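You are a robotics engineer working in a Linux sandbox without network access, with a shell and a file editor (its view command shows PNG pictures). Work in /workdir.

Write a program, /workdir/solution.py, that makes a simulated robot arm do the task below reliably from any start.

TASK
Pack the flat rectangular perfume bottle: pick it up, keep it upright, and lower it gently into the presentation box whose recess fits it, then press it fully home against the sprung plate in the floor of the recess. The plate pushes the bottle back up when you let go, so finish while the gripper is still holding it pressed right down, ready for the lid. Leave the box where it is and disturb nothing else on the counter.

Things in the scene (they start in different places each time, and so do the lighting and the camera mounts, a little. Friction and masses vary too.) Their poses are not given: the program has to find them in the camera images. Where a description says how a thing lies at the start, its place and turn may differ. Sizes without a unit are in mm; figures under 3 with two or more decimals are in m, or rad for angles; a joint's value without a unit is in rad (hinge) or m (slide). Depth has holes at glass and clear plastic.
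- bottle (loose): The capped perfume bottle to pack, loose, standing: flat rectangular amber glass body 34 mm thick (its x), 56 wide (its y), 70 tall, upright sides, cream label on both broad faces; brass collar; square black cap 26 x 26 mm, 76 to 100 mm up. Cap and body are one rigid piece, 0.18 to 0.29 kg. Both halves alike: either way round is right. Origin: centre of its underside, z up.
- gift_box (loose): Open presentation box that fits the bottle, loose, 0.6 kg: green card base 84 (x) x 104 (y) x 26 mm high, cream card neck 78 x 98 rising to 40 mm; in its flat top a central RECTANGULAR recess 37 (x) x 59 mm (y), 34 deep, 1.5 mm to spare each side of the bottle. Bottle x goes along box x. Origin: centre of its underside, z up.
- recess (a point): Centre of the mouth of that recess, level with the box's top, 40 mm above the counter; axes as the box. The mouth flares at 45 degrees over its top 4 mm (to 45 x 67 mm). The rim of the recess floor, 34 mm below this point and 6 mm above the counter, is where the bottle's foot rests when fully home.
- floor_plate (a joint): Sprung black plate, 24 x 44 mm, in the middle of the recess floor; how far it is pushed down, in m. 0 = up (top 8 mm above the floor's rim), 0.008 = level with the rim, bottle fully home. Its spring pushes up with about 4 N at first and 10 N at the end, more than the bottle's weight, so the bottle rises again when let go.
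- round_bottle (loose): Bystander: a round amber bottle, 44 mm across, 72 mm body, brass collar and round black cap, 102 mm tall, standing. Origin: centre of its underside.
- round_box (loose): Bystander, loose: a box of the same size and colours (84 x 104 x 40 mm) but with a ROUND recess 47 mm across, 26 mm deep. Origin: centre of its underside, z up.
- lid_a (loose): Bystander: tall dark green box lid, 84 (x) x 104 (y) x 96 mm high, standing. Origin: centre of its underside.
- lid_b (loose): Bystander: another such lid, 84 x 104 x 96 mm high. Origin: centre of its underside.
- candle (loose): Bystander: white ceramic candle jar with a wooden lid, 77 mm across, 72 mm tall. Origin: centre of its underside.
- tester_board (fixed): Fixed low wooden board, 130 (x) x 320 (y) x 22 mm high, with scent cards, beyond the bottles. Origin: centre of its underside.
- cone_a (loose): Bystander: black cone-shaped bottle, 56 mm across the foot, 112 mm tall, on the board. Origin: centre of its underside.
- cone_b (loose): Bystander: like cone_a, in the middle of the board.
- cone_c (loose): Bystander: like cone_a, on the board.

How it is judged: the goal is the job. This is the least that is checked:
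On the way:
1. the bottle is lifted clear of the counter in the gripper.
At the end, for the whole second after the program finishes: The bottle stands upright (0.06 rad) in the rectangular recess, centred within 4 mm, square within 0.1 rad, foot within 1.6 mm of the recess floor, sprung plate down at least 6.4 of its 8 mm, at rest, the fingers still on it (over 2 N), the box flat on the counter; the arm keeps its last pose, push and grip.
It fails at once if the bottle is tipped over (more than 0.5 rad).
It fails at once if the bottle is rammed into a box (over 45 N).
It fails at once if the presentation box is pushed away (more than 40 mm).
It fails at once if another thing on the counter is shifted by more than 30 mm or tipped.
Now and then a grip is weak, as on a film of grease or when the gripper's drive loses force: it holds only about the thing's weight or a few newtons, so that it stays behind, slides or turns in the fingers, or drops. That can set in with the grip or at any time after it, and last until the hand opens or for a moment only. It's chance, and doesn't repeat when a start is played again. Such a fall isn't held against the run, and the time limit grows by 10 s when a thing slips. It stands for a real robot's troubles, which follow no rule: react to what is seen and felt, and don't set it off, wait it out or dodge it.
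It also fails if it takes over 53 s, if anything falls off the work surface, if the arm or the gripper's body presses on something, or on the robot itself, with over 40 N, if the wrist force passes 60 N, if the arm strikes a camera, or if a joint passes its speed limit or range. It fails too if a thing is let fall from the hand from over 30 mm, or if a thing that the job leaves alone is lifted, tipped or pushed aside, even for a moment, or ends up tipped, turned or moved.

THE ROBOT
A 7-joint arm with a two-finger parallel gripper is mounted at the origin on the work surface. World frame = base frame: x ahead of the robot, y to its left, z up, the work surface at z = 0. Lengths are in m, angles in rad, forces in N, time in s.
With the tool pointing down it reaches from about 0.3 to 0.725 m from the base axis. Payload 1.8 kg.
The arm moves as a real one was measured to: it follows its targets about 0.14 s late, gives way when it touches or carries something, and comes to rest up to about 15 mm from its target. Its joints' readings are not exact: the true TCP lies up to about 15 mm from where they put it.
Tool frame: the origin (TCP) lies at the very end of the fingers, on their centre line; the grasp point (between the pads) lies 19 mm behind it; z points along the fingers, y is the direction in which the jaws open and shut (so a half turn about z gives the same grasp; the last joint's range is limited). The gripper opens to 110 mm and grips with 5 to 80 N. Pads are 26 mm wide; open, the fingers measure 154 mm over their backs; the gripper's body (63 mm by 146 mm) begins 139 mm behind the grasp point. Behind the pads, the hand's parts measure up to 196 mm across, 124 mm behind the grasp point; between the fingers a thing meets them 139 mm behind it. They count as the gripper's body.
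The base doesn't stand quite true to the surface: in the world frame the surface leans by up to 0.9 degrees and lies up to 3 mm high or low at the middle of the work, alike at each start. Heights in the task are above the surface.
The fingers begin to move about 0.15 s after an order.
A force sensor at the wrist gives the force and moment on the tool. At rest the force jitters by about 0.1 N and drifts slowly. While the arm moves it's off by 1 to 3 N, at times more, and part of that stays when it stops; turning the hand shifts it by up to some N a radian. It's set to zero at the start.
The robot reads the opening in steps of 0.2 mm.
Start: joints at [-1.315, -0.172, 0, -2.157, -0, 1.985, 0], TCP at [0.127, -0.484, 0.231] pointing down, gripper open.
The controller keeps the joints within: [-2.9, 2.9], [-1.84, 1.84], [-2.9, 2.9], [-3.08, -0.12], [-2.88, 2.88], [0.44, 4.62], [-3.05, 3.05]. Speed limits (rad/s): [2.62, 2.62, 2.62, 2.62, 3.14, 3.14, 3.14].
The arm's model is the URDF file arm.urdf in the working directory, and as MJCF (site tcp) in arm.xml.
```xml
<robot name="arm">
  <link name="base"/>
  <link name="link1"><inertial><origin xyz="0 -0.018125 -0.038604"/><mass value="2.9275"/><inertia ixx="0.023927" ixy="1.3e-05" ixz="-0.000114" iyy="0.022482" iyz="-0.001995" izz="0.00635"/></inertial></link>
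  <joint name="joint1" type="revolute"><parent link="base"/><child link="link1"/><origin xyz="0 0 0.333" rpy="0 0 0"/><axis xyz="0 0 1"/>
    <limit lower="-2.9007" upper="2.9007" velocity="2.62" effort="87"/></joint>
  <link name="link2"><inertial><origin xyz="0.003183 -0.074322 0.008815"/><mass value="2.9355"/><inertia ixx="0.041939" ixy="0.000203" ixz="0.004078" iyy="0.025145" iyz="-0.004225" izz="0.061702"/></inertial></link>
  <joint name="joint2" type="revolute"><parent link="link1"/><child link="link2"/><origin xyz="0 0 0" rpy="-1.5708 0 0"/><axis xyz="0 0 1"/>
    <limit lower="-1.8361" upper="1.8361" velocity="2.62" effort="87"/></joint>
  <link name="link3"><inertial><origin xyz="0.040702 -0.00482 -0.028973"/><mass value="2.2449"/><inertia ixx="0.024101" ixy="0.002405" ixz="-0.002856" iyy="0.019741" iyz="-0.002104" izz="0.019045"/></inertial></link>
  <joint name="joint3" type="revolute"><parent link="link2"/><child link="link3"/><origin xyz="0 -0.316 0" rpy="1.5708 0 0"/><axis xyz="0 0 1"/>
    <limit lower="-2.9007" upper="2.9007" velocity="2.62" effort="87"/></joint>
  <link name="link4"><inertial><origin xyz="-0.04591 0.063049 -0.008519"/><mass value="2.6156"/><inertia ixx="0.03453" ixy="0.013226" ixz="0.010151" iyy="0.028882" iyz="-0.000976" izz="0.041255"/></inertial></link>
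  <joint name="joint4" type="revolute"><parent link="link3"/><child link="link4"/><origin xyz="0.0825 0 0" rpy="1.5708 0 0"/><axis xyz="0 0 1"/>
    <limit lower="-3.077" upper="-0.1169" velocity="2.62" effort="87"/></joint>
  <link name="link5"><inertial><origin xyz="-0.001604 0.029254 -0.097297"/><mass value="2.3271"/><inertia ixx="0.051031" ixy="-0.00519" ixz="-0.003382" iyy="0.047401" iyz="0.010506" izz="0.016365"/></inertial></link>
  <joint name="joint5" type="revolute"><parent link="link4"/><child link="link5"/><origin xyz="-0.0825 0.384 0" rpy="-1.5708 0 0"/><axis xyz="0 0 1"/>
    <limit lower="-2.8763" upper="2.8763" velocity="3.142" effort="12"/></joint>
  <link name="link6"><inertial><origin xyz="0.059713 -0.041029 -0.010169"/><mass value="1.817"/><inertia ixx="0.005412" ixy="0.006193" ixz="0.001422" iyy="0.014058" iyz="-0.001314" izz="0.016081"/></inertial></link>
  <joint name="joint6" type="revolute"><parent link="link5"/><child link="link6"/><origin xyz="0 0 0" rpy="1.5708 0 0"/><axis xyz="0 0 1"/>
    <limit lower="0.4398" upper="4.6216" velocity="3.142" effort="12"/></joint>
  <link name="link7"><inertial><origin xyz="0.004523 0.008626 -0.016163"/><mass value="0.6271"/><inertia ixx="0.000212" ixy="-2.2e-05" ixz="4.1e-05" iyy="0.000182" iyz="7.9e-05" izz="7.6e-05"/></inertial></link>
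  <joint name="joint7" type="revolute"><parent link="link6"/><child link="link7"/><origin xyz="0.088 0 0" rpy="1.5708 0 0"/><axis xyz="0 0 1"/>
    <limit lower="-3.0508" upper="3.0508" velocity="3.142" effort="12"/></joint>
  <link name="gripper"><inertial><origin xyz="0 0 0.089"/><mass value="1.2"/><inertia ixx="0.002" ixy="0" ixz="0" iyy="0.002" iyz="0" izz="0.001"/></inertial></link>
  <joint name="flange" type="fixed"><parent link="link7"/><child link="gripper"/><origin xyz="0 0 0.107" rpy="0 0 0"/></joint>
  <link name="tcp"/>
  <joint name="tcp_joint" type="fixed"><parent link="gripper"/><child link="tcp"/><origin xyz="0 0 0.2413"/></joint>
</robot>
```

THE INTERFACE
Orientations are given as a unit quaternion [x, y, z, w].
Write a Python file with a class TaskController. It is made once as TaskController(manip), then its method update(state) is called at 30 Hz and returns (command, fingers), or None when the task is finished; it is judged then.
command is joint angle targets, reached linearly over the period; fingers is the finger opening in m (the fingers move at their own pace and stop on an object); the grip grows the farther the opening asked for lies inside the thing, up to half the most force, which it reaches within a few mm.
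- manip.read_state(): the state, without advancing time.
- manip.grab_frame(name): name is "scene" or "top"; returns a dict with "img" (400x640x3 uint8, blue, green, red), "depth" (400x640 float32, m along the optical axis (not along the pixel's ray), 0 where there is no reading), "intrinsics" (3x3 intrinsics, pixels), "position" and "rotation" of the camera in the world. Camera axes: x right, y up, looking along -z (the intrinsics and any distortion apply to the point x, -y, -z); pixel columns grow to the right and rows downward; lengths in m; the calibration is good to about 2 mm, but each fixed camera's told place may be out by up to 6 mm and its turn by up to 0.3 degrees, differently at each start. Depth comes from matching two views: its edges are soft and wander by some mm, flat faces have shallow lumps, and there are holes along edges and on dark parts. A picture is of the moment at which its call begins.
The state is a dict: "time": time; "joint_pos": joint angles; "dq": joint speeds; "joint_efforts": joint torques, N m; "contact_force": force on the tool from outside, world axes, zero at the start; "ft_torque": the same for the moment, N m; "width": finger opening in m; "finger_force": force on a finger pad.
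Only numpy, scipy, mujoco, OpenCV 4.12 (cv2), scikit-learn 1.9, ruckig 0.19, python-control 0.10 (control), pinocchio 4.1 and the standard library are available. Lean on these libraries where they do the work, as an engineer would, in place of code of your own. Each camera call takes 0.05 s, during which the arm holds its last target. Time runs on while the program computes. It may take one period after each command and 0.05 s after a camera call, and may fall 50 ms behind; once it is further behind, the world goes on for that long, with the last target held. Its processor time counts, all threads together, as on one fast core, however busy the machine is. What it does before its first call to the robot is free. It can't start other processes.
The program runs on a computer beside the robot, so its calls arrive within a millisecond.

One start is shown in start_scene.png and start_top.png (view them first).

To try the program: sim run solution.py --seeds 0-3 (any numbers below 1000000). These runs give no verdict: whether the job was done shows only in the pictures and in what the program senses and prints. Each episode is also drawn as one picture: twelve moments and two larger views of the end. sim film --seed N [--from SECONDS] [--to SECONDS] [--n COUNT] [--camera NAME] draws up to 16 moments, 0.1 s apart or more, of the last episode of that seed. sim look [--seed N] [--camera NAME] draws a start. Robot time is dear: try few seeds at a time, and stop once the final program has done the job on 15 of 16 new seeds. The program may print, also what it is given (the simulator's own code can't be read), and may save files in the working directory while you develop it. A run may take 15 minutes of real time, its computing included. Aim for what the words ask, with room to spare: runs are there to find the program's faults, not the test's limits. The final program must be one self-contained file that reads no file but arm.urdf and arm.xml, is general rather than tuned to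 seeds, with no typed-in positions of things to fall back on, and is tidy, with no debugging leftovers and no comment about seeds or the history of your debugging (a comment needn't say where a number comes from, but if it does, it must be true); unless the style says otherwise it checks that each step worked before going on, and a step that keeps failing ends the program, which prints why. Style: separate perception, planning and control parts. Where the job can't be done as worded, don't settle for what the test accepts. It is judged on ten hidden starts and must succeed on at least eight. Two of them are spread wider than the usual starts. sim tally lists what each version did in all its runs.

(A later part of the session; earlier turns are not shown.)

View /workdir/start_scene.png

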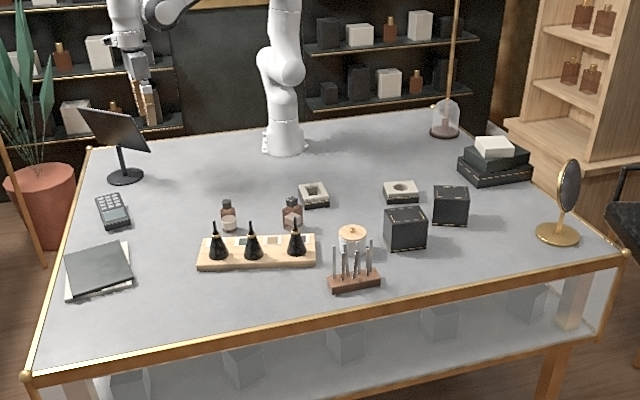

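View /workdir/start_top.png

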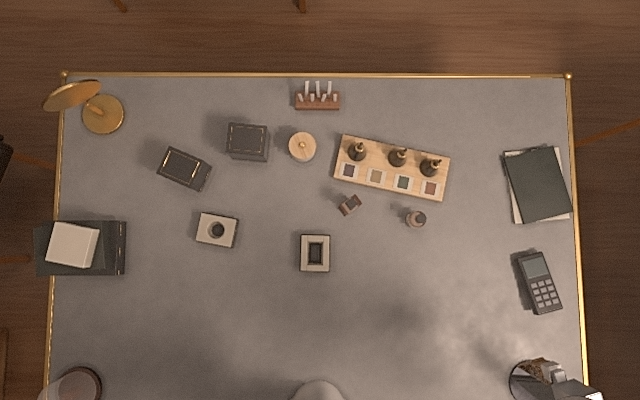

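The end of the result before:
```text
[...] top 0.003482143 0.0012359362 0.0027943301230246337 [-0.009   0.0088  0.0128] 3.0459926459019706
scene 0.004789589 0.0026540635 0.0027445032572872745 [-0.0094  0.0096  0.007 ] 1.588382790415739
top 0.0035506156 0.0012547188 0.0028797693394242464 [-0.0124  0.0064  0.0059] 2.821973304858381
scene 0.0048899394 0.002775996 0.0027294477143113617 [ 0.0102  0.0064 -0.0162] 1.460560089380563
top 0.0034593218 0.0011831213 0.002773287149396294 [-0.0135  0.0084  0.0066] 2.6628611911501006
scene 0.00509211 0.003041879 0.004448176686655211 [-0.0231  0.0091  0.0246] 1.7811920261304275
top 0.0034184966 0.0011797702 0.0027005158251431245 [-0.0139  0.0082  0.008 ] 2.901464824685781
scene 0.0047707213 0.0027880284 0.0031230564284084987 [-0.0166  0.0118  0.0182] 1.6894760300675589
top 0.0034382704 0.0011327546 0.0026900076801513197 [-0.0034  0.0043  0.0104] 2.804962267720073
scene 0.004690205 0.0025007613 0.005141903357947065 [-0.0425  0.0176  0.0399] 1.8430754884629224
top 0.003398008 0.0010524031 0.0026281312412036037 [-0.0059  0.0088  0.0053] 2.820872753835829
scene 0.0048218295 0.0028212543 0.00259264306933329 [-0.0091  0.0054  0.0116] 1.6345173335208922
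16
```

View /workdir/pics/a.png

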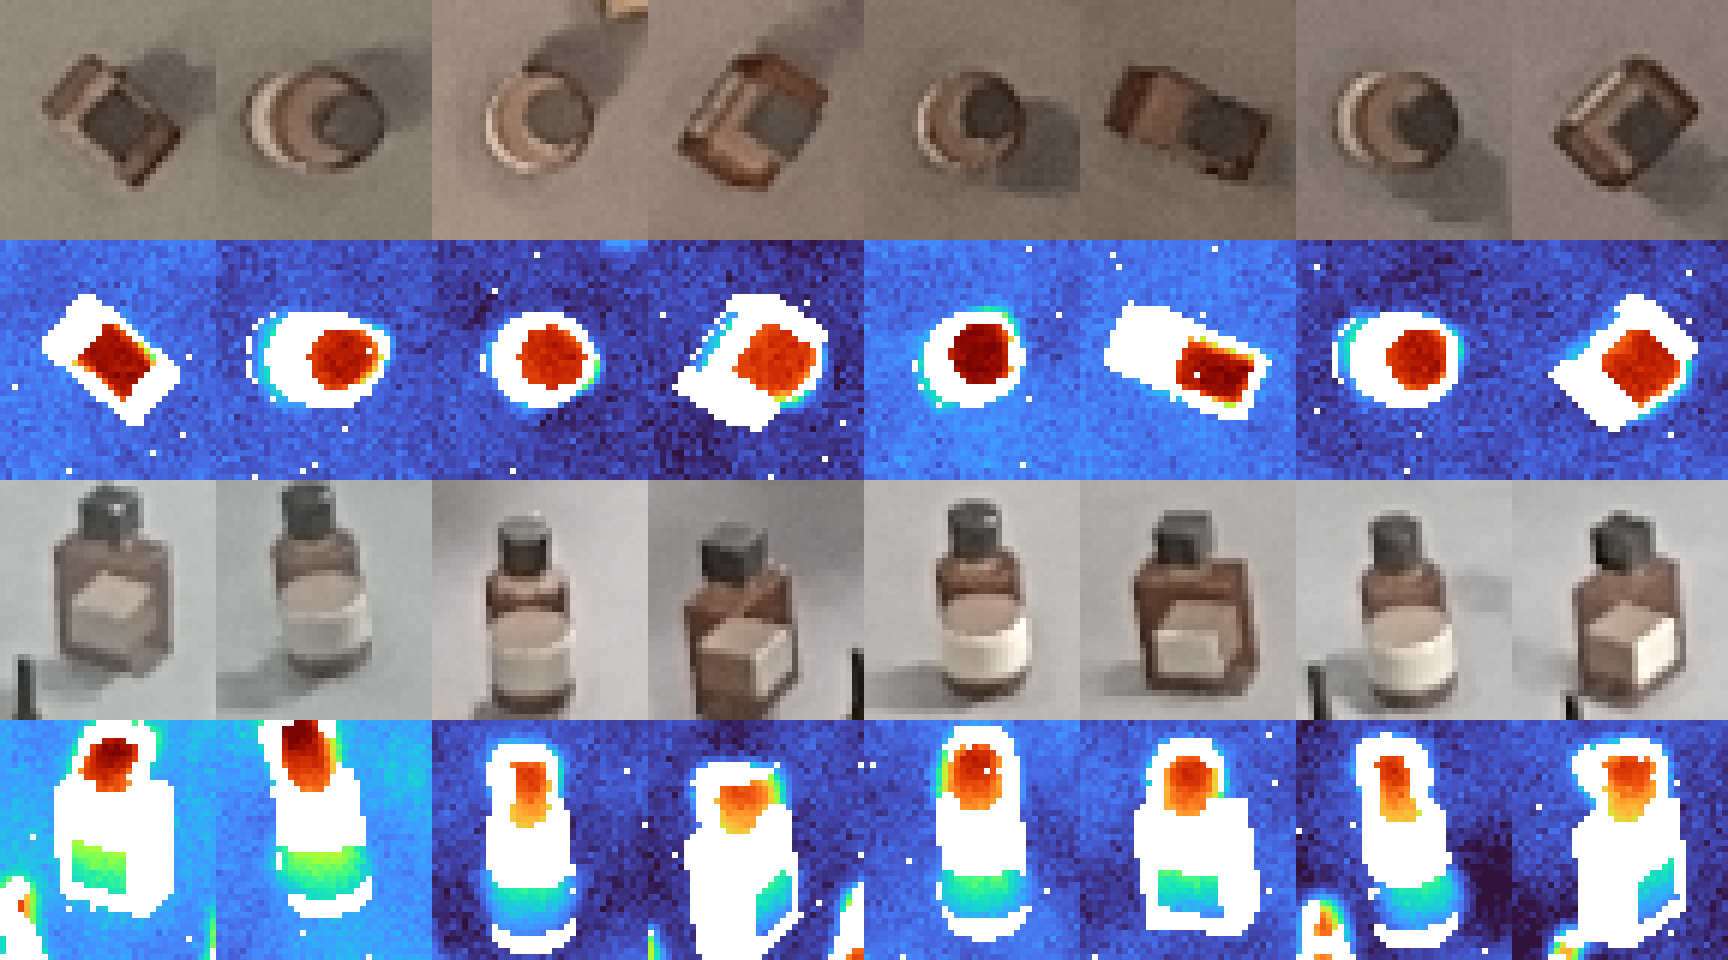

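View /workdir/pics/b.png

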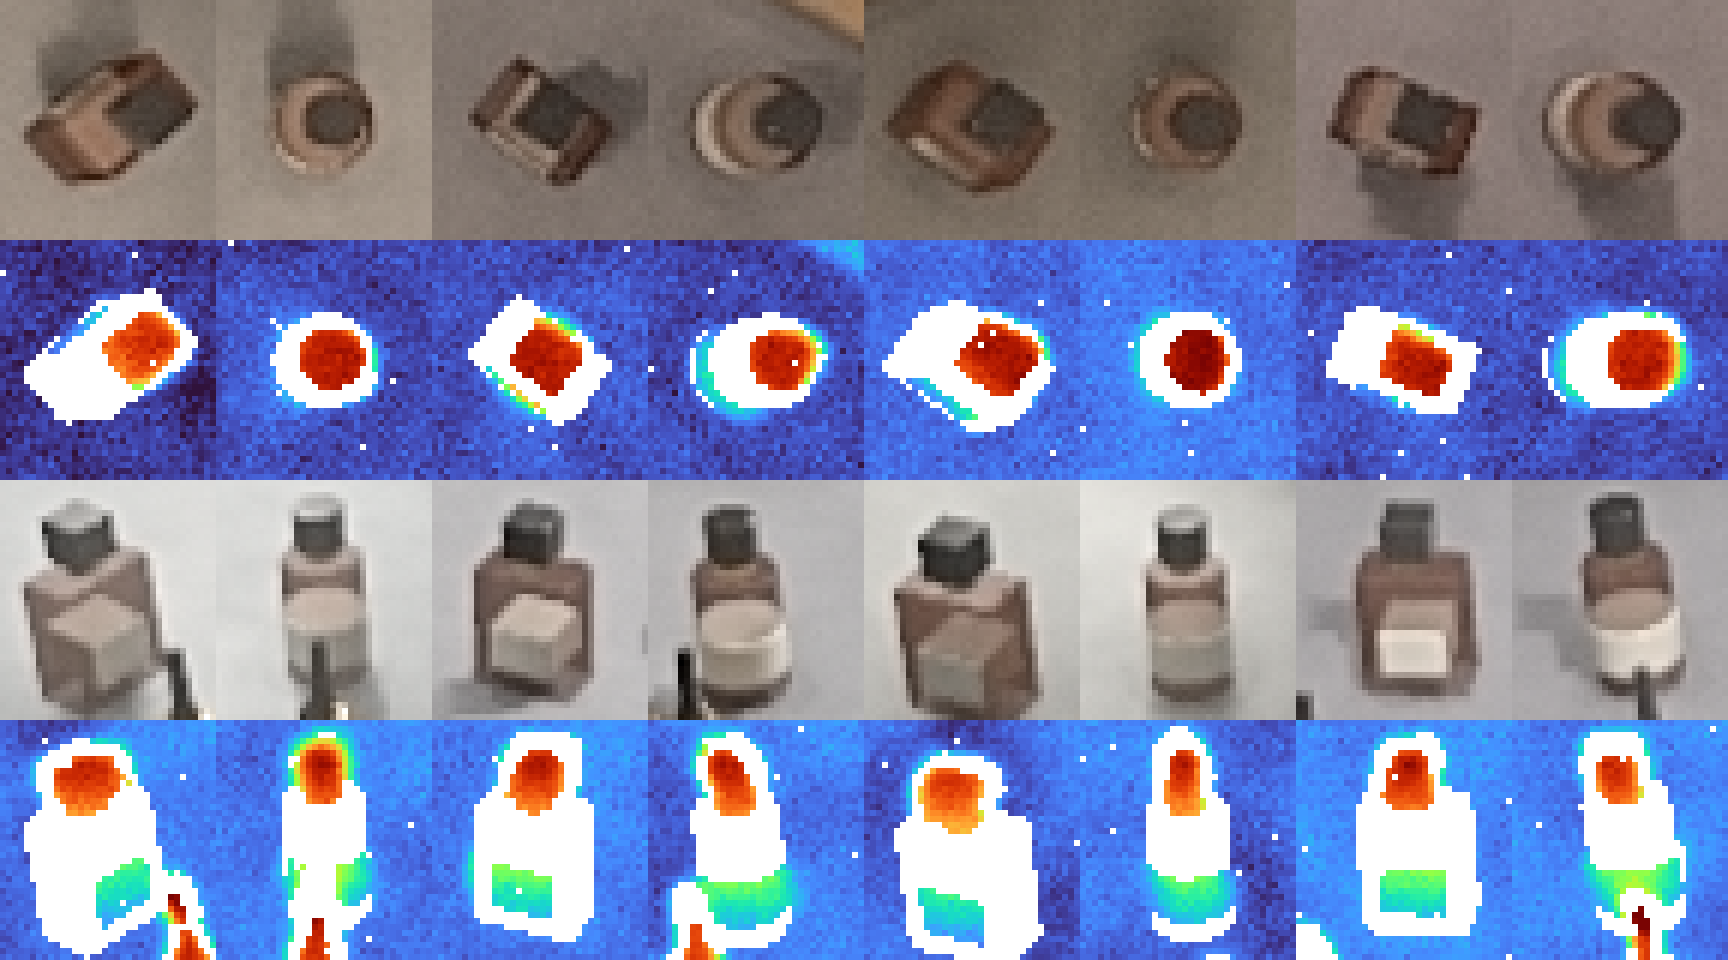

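```bash
cd /workdir; cat > dev/mv.py <<'E'
import numpy as np, pickle, os, mujoco
from scipy.spatial.transform import Rotation as R
M=mujoco.MjModel.from_xml_path('arm.xml');Dt=mujoco.MjData(M)
def fk(q):
    Dt.qpos[:]=q;mujoco.mj_kinematics(M,Dt);mujoco.mj_comPos(M,Dt);J=np.zeros((6,7));mujoco.mj_jacSite(M,Dt,J[:3],J[3:],0)
    return Dt.site_xpos[0].copy(),Dt.site_xmat[0].reshape(3,3).copy(),J
def ik(q,p,yaw):
    Rt=R.from_euler('xz',[np.pi,yaw]).as_matrix();q=q.copy()
    for _ in range(6):
        a,b,J=fk(q);J[:,2]=0;q+=np.linalg.pinv(J)@np.r_[p-a,R.from_matrix(Rt@b.T).as_rotvec()]
    return q
class TaskController:
    def __init__(s,m): s.m=m;s.g=s.run();s.log=[];s.fr=[];s.w=.11;print(os.getcwd(),globals().get('__file__'))
    def move(s,x,T,H):
        x=np.array(x,float);x0=s.x;n=int(T*30)
        for i in range(1,n+1+int(H*30)):
            t=min(1,i/n);s.x=x0+(x-x0)*(10*t**3-15*t**4+6*t**5);s.q=ik(s.q,s.x[:3],s.x[3]);yield
    def snap(s): s.fr.append((s.st,{n:s.m.grab_frame(n) for n in('top','scene')}))
    def run(s):
        s.q=s.st['joint_pos'].copy();p,r,_=fk(s.q);s.x=np.r_[p,np.arctan2(r[1,0],r[0,0])];print(s.x);s.snap()
        yield from s.move([.48,-.25,.17,0],2,1);s.snap();s.w=.07
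        yield from s.move([.48,-.25,.17,-1.57],1.5,1);s.snap()
        yield from s.move([.45,0,.17,-.8],1.5,1);s.snap();s.w=.034
        yield from s.move([.45,.3,.17,0],1.5,1);s.snap()
        for k in range(3):
            e=np.eye(4)[k]
            for d in (.002,.002,.002,-.002,-.002,-.002):
                yield from s.move(s.x+e*d,.2,.5)
            yield from s.move(s.x+e*.03,2,.3)
            yield from s.move(s.x-e*.03,2,.3)
    def update(s,st):
        s.st=st
        try: next(s.g)
        except StopIteration:
            pickle.dump((s.log,s.fr),open('dev/mv.pkl','wb'));return None
        s.log.append((st,s.q.copy()));return s.q,s.w
E
sim run dev/mv.py --seeds 0; python3 -c "import matplotlib; print(matplotlib.__version__)"
cat > dev/plot.py <<'E'
import numpy as np,cv2
def plot(t,panels,fn,W=1800,H=200):
    out=[];C=[(0,0,255),(0,160,0),(255,0,0),(0,0,0),(200,0,200),(0,160,200),(160,160,0)]
    for name,Y in panels:
        Y=np.array(Y,float).reshape(len(t),-1);im=np.full((H,W,3),255,'u1');lo,hi=Y.min(),Y.max()+1e-9
        X=lambda a:60+(a-t[0])/(t[-1]-t[0])*(W-70);F=lambda y:H-12-(y-lo)/(hi-lo)*(H-24)
        for s in np.arange(np.ceil(t[0]),t[-1]): cv2.line(im,(int(X(s)),0),(int(X(s)),H),(225,)*3);cv2.putText(im,'%d'%s,(int(X(s)),H-1),0,.35,(0,0,0))
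        for y in np.linspace(lo,hi,5): cv2.line(im,(60,int(F(y))),(W,int(F(y))),(225,)*3);cv2.putText(im,'%.4g'%y,(0,int(F(y))+4),0,.4,(0,0,0))
        cv2.line(im,(60,int(F(0))),(W,int(F(0))),(150,)*3) if lo<0<hi else 0
        for j in range(Y.shape[1]): cv2.polylines(im,[np.c_[X(t),F(Y[:,j])].astype('i4')],0,C[j],1,cv2.LINE_AA)
        cv2.putText(im,name,(70,14),0,.5,(0,0,0));out.append(im)
    cv2.imwrite(fn,np.vstack(out))
E
cat > dev/v3.py <<'E'
from v import *;from plot import *;from mv import fk
L,F=pickle.load(open('dev/mv.pkl','rb'))
g=lambda k:np.array([l[0][k] for l in L]);t=g('time');qc=np.array([l[1] for l in L]);q=g('joint_pos')
p=np.array([fk(a)[0] for a in q]);pc=np.array([fk(a)[0] for a in qc])
plot(t,[('p-pc',np.clip((p-pc)*1e3,-20,20)),('p,pc',np.clip((np.c_[p,pc]-np.r_[pc[-1],pc[-1]])*1e3,-15,35)),('q-qc',np.clip((q-qc)*1e3,-30,30)),('F',g('contact_force')),('T',g('ft_torque')),('w',g('width'))],'pics/a.png')
cv2.imwrite('pics/b.png',np.vstack([np.hstack([cv2.resize(fn(f[n])[y:y+h,x:x+w],None,fx=k,fy=k,interpolation=0) for s,f in F[1:]]) for n,x,y,w,h,k,fn in(('top',100,100,480,300,1,lambda f:f['img']),('scene',190,40,240,200,2,lambda f:f['img']),('scene',190,40,240,200,2,lambda f:zimg(f,.4)))]))
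E
python3 dev/v3.py
```

View /workdir/pics/a.png

View /workdir/pics/b.png

```text
seed 0: ran (38.7 s)
  peaks (forces smoothed over 0.04 s; joint_speed as a share of its limit): {'wrist_N': 1.56, 'joint_speed': 0.6}
  printed:
    /workdir /workdir/dev/mv.py
    [ 0.12649252 -0.48362358  0.23126153 -1.31499862]
seed 0 drawn, picture: /workdir/pics/film_9_0.png
1 run
3.11.2
```

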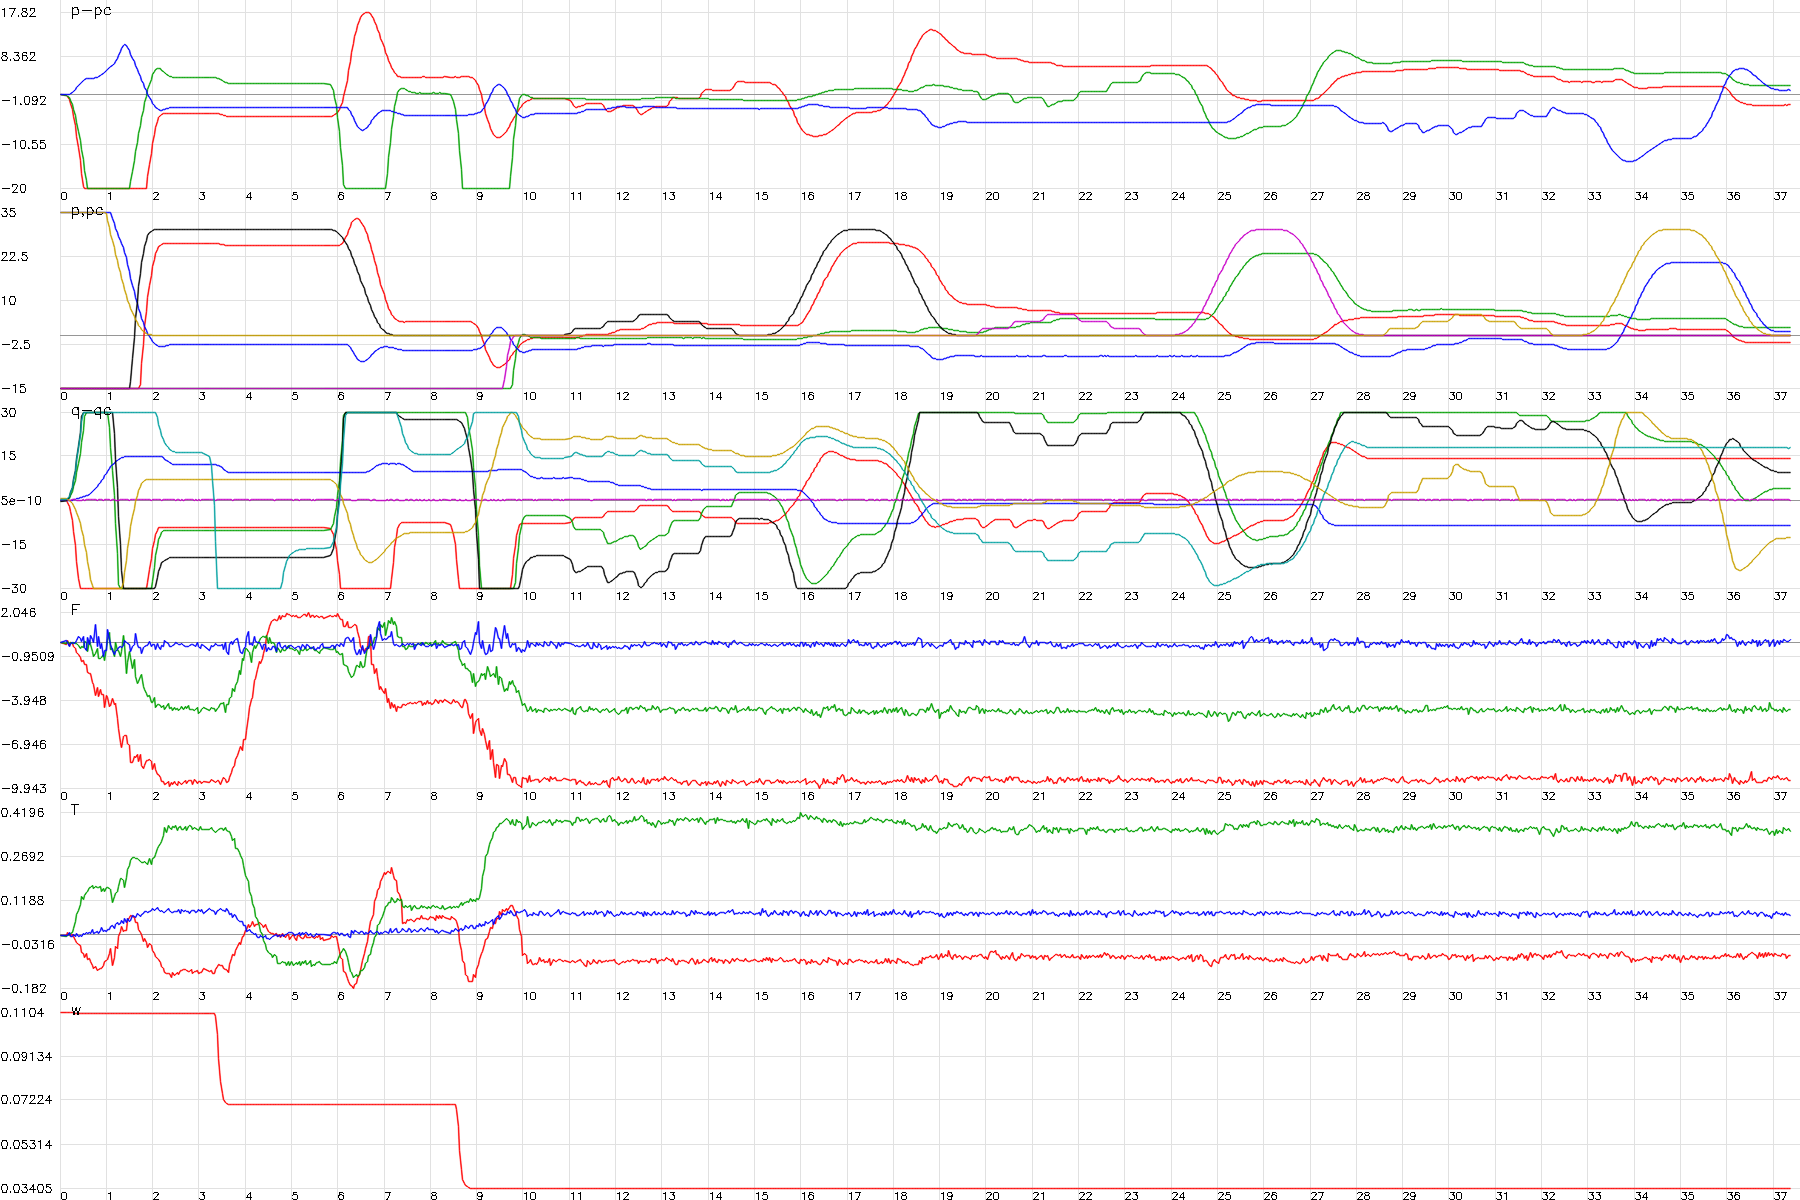

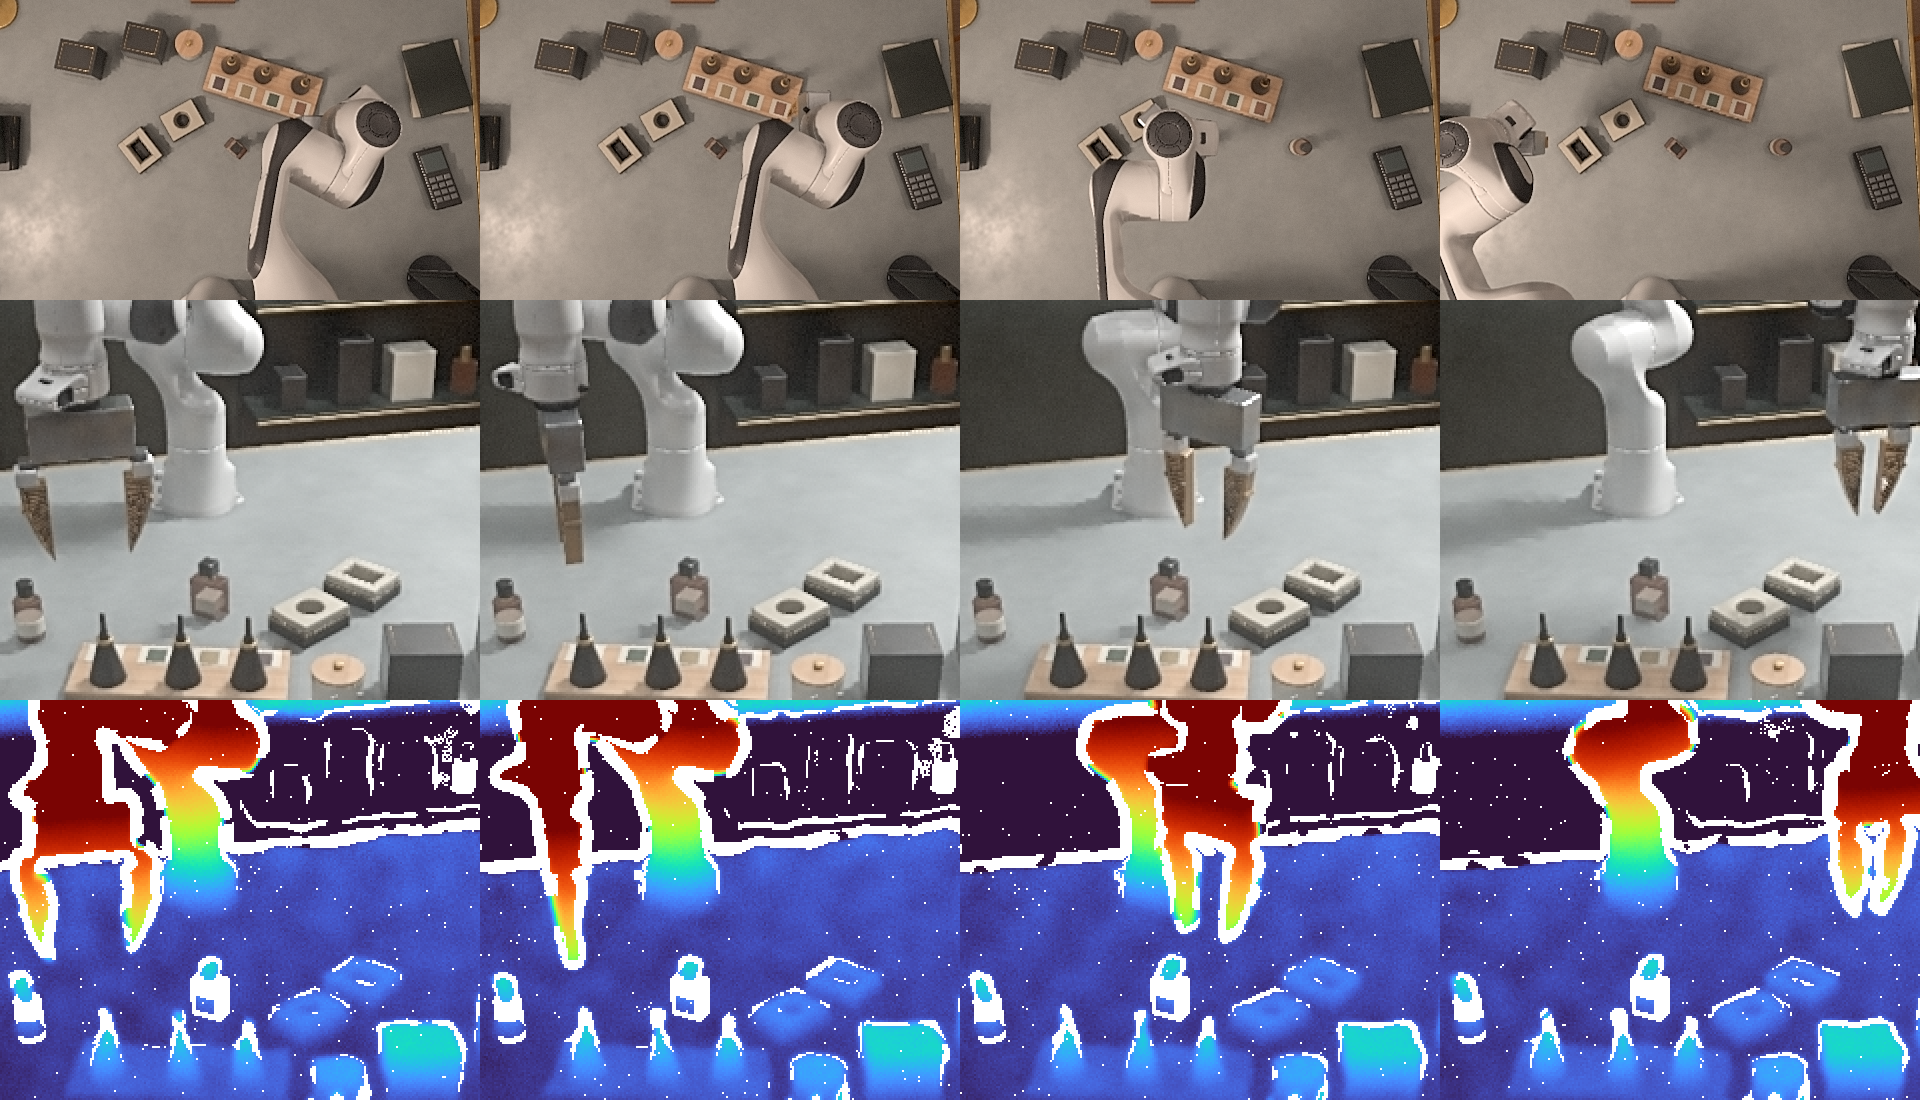

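```bash
cd /workdir; cat > dev/v4.py <<'E'
from v import *;from mv import fk
import matplotlib.pyplot as plt
L,F=pickle.load(open('dev/mv.pkl','rb'))
def proj(f,p):
    c=(p-f['position'])@R.from_quat(f['rotation']).as_matrix();K=f['intrinsics'];return np.c_[K[0,2]+K[0,0]*c[:,0]/-c[:,2],K[1,2]-K[1,1]*c[:,1]/-c[:,2]]
fig,ax=plt.subplots(3,4,figsize=(19,14),height_ratios=[1,1,2])
for i,(s,f) in enumerate(F[1:]):
    p,r,_=fk(s['joint_pos']);P=(cloud(f['top'])[f['top']['depth']>0]-p)@r
    P=P[(np.hypot(P[:,0],P[:,1])<.08)&(P[:,2]<-.35)]*1e3
    plt.colorbar(ax[0,i].scatter(P[:,0],P[:,1],c=-P[:,2],s=9,vmin=415,vmax=445,cmap='turbo'))
    c=P[P[:,2]<P[:,2].min()+12].mean(0);rr=np.hypot(*(P-c)[:,:2].T);ax[1,i].plot(rr,-P[:,2],'.',ms=2);ax[1,i].set_ylim(400,450);print(r@(c*[1,1,0]),np.median(P[rr<20,2]))
    g=f['scene'];w=s['width']/2
    U=proj(g,np.array([[a*.013,b*w,z] for a in(-1,1) for b in(-1,1) for z in(0,-.12)])@r.T+p);u,v=U.mean(0)
    ax[2,i].imshow(g['img'][...,::-1]);ax[2,i].plot(*U.T,'r.');ax[2,i].set_xlim(u-36,u+36);ax[2,i].set_ylim(v+35,v-65)
plt.tight_layout();plt.savefig('pics/a.png',dpi=95)
E
python3 dev/v4.py
```

View /workdir/pics/a.png

```text
[-3.13490705  4.87501534  0.00999737] -422.57524365952287
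[-3.48212842  4.83676379  0.01065715] -422.85450801982995
[-3.66445513 -1.17431556  0.07076819] -424.0554680077765
[  1.8726194  -10.35772147  -0.02859378] -423.3308213052772
```

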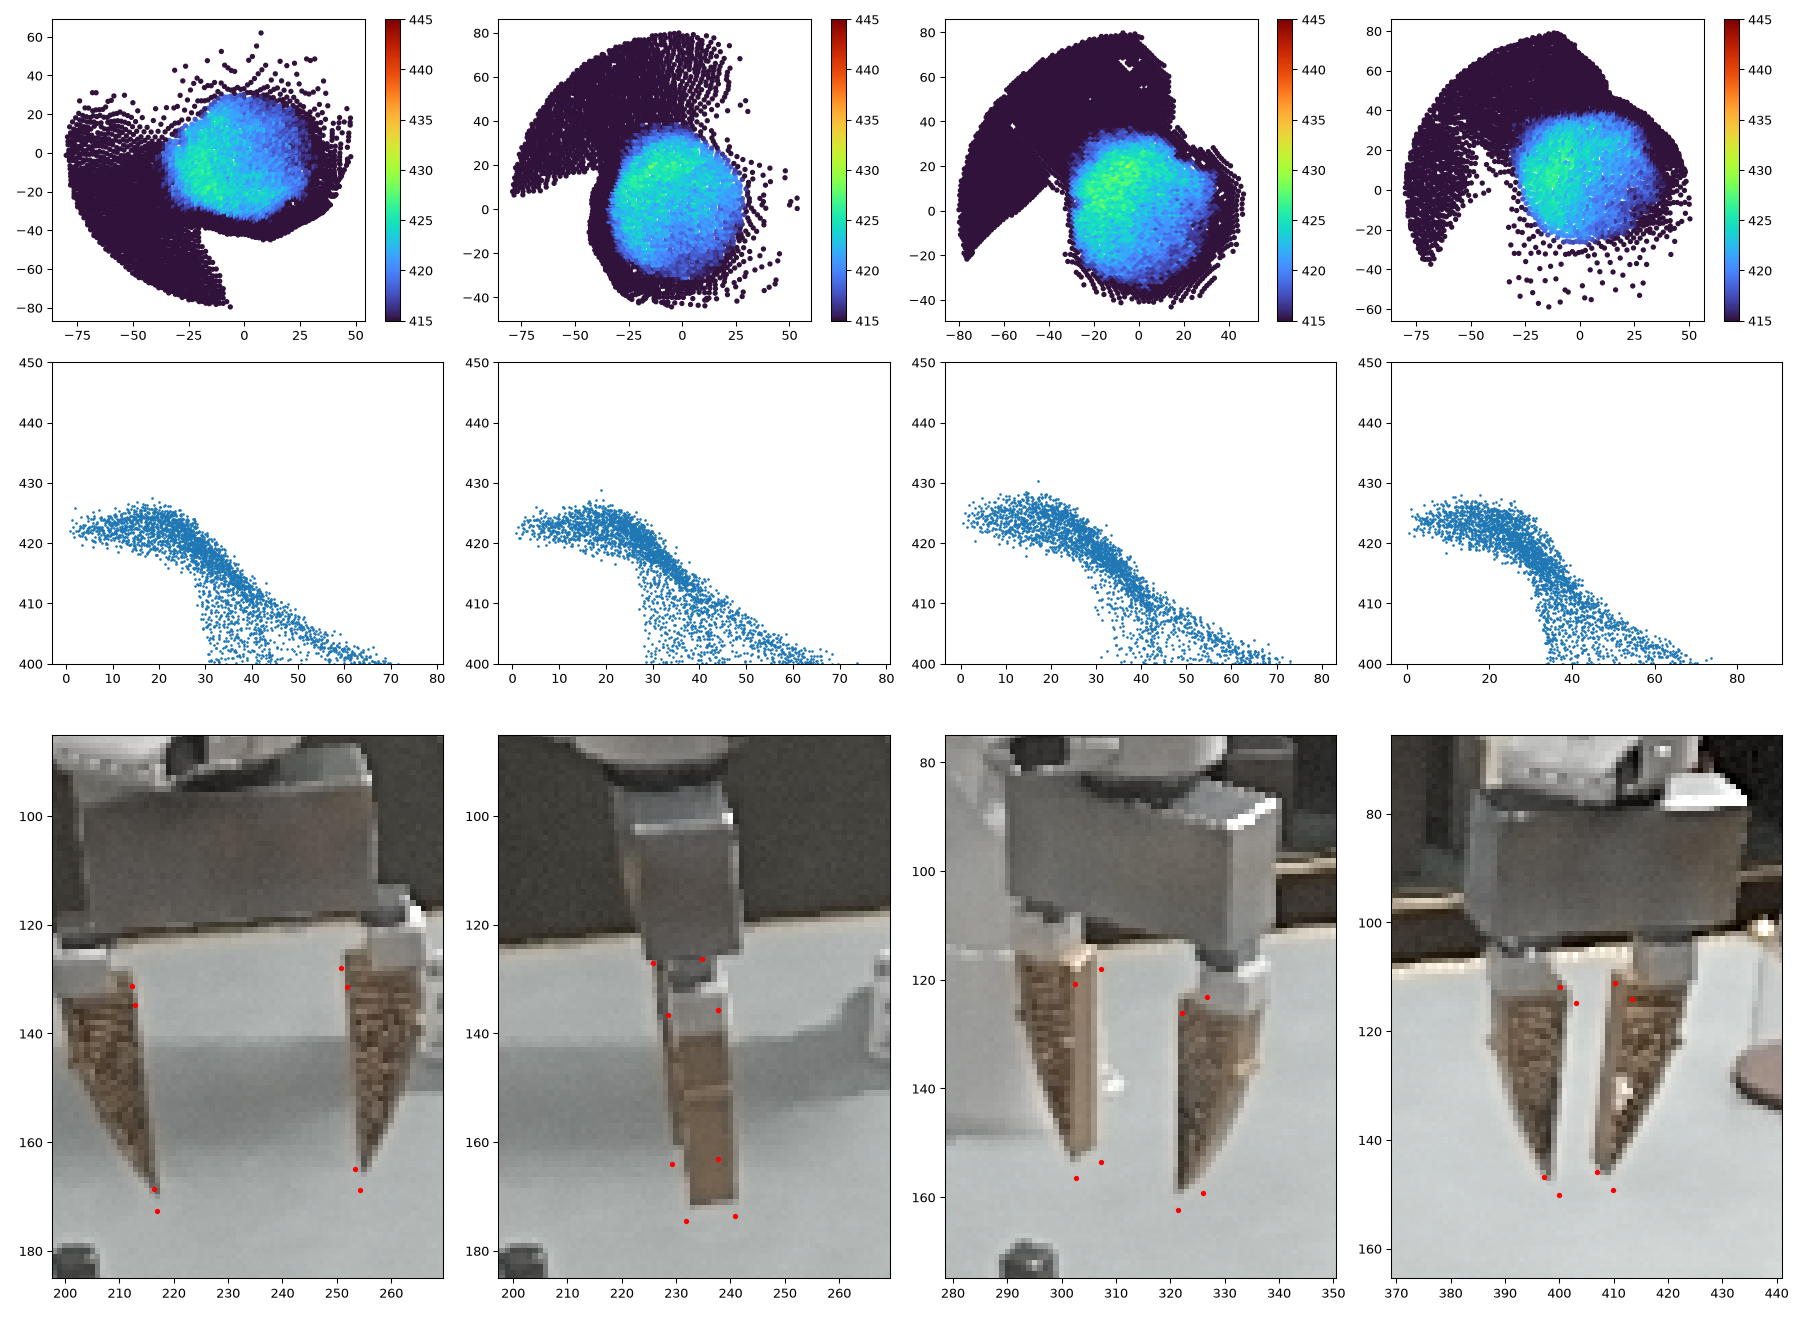

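```bash
cd /workdir; cat > dev/v5.py <<'E'
from v import *;from mv import *
import matplotlib.pyplot as plt
L,F=pickle.load(open('dev/mv.pkl','rb'))
g=lambda k:np.array([l[0][k] for l in L]);t=g('time');qc=np.array([l[1] for l in L]);q=g('joint_pos');dq=g('dq');tau=g('joint_efforts')
G=[]
for a in q: Dt.qpos[:]=a;mujoco.mj_forward(M,Dt);G.append(Dt.qfrc_bias.copy())
tau=tau-G;e=np.roll(qc,1,0)-q
fig,ax=plt.subplots(7,3,figsize=(19,14),width_ratios=[3,3,1]);s=t>10
for j in range(7):
    ax[j,0].plot(t[s],1e3*q[s,j],t[s],1e3*qc[s,j]);ax[j,1].plot(t[s],tau[s,j]);ax[j,1].twinx().plot(t[s],e[s,j]*1e3,'r');ax[j,2].plot(dq[1:,j],e[1:,j],'.',ms=2);ax[j,2].set_xlim(-.3,.3);ax[j,2].set_ylim(-.07,.07);ax[j,2].grid()
    m=abs(dq[:,j])>.015;m[0]=0
    if m.sum()>5:
        A=np.c_[np.sign(dq[:,j]),dq[:,j],np.gradient(dq[:,j],t),t*0+1][m];c=np.linalg.lstsq(A,e[m,j])[0];print(j,c.round(4),(A@c-e[m,j]).std())
plt.tight_layout();plt.savefig('pics/a.png',dpi=95)
E
python3 dev/v5.py
```

View /workdir/pics/a.png

```text
0 [ 0.0112  0.1297  0.0103 -0.0023] 0.0024220623066855125
1 [ 0.0192  0.1977  0.0195 -0.0114] 0.00649817385131292
2 [ 0.0054 -0.4405  0.0319 -0.0008] 0.0045159442697694716
3 [ 0.0182  0.2056  0.0158 -0.0023] 0.008917166662500814
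5 [ 0.0162  0.0976  0.0213 -0.0061] 0.00572460214470099
6 [ 0.0191  0.1408  0.0037 -0.0009] 0.005824491260405026
```

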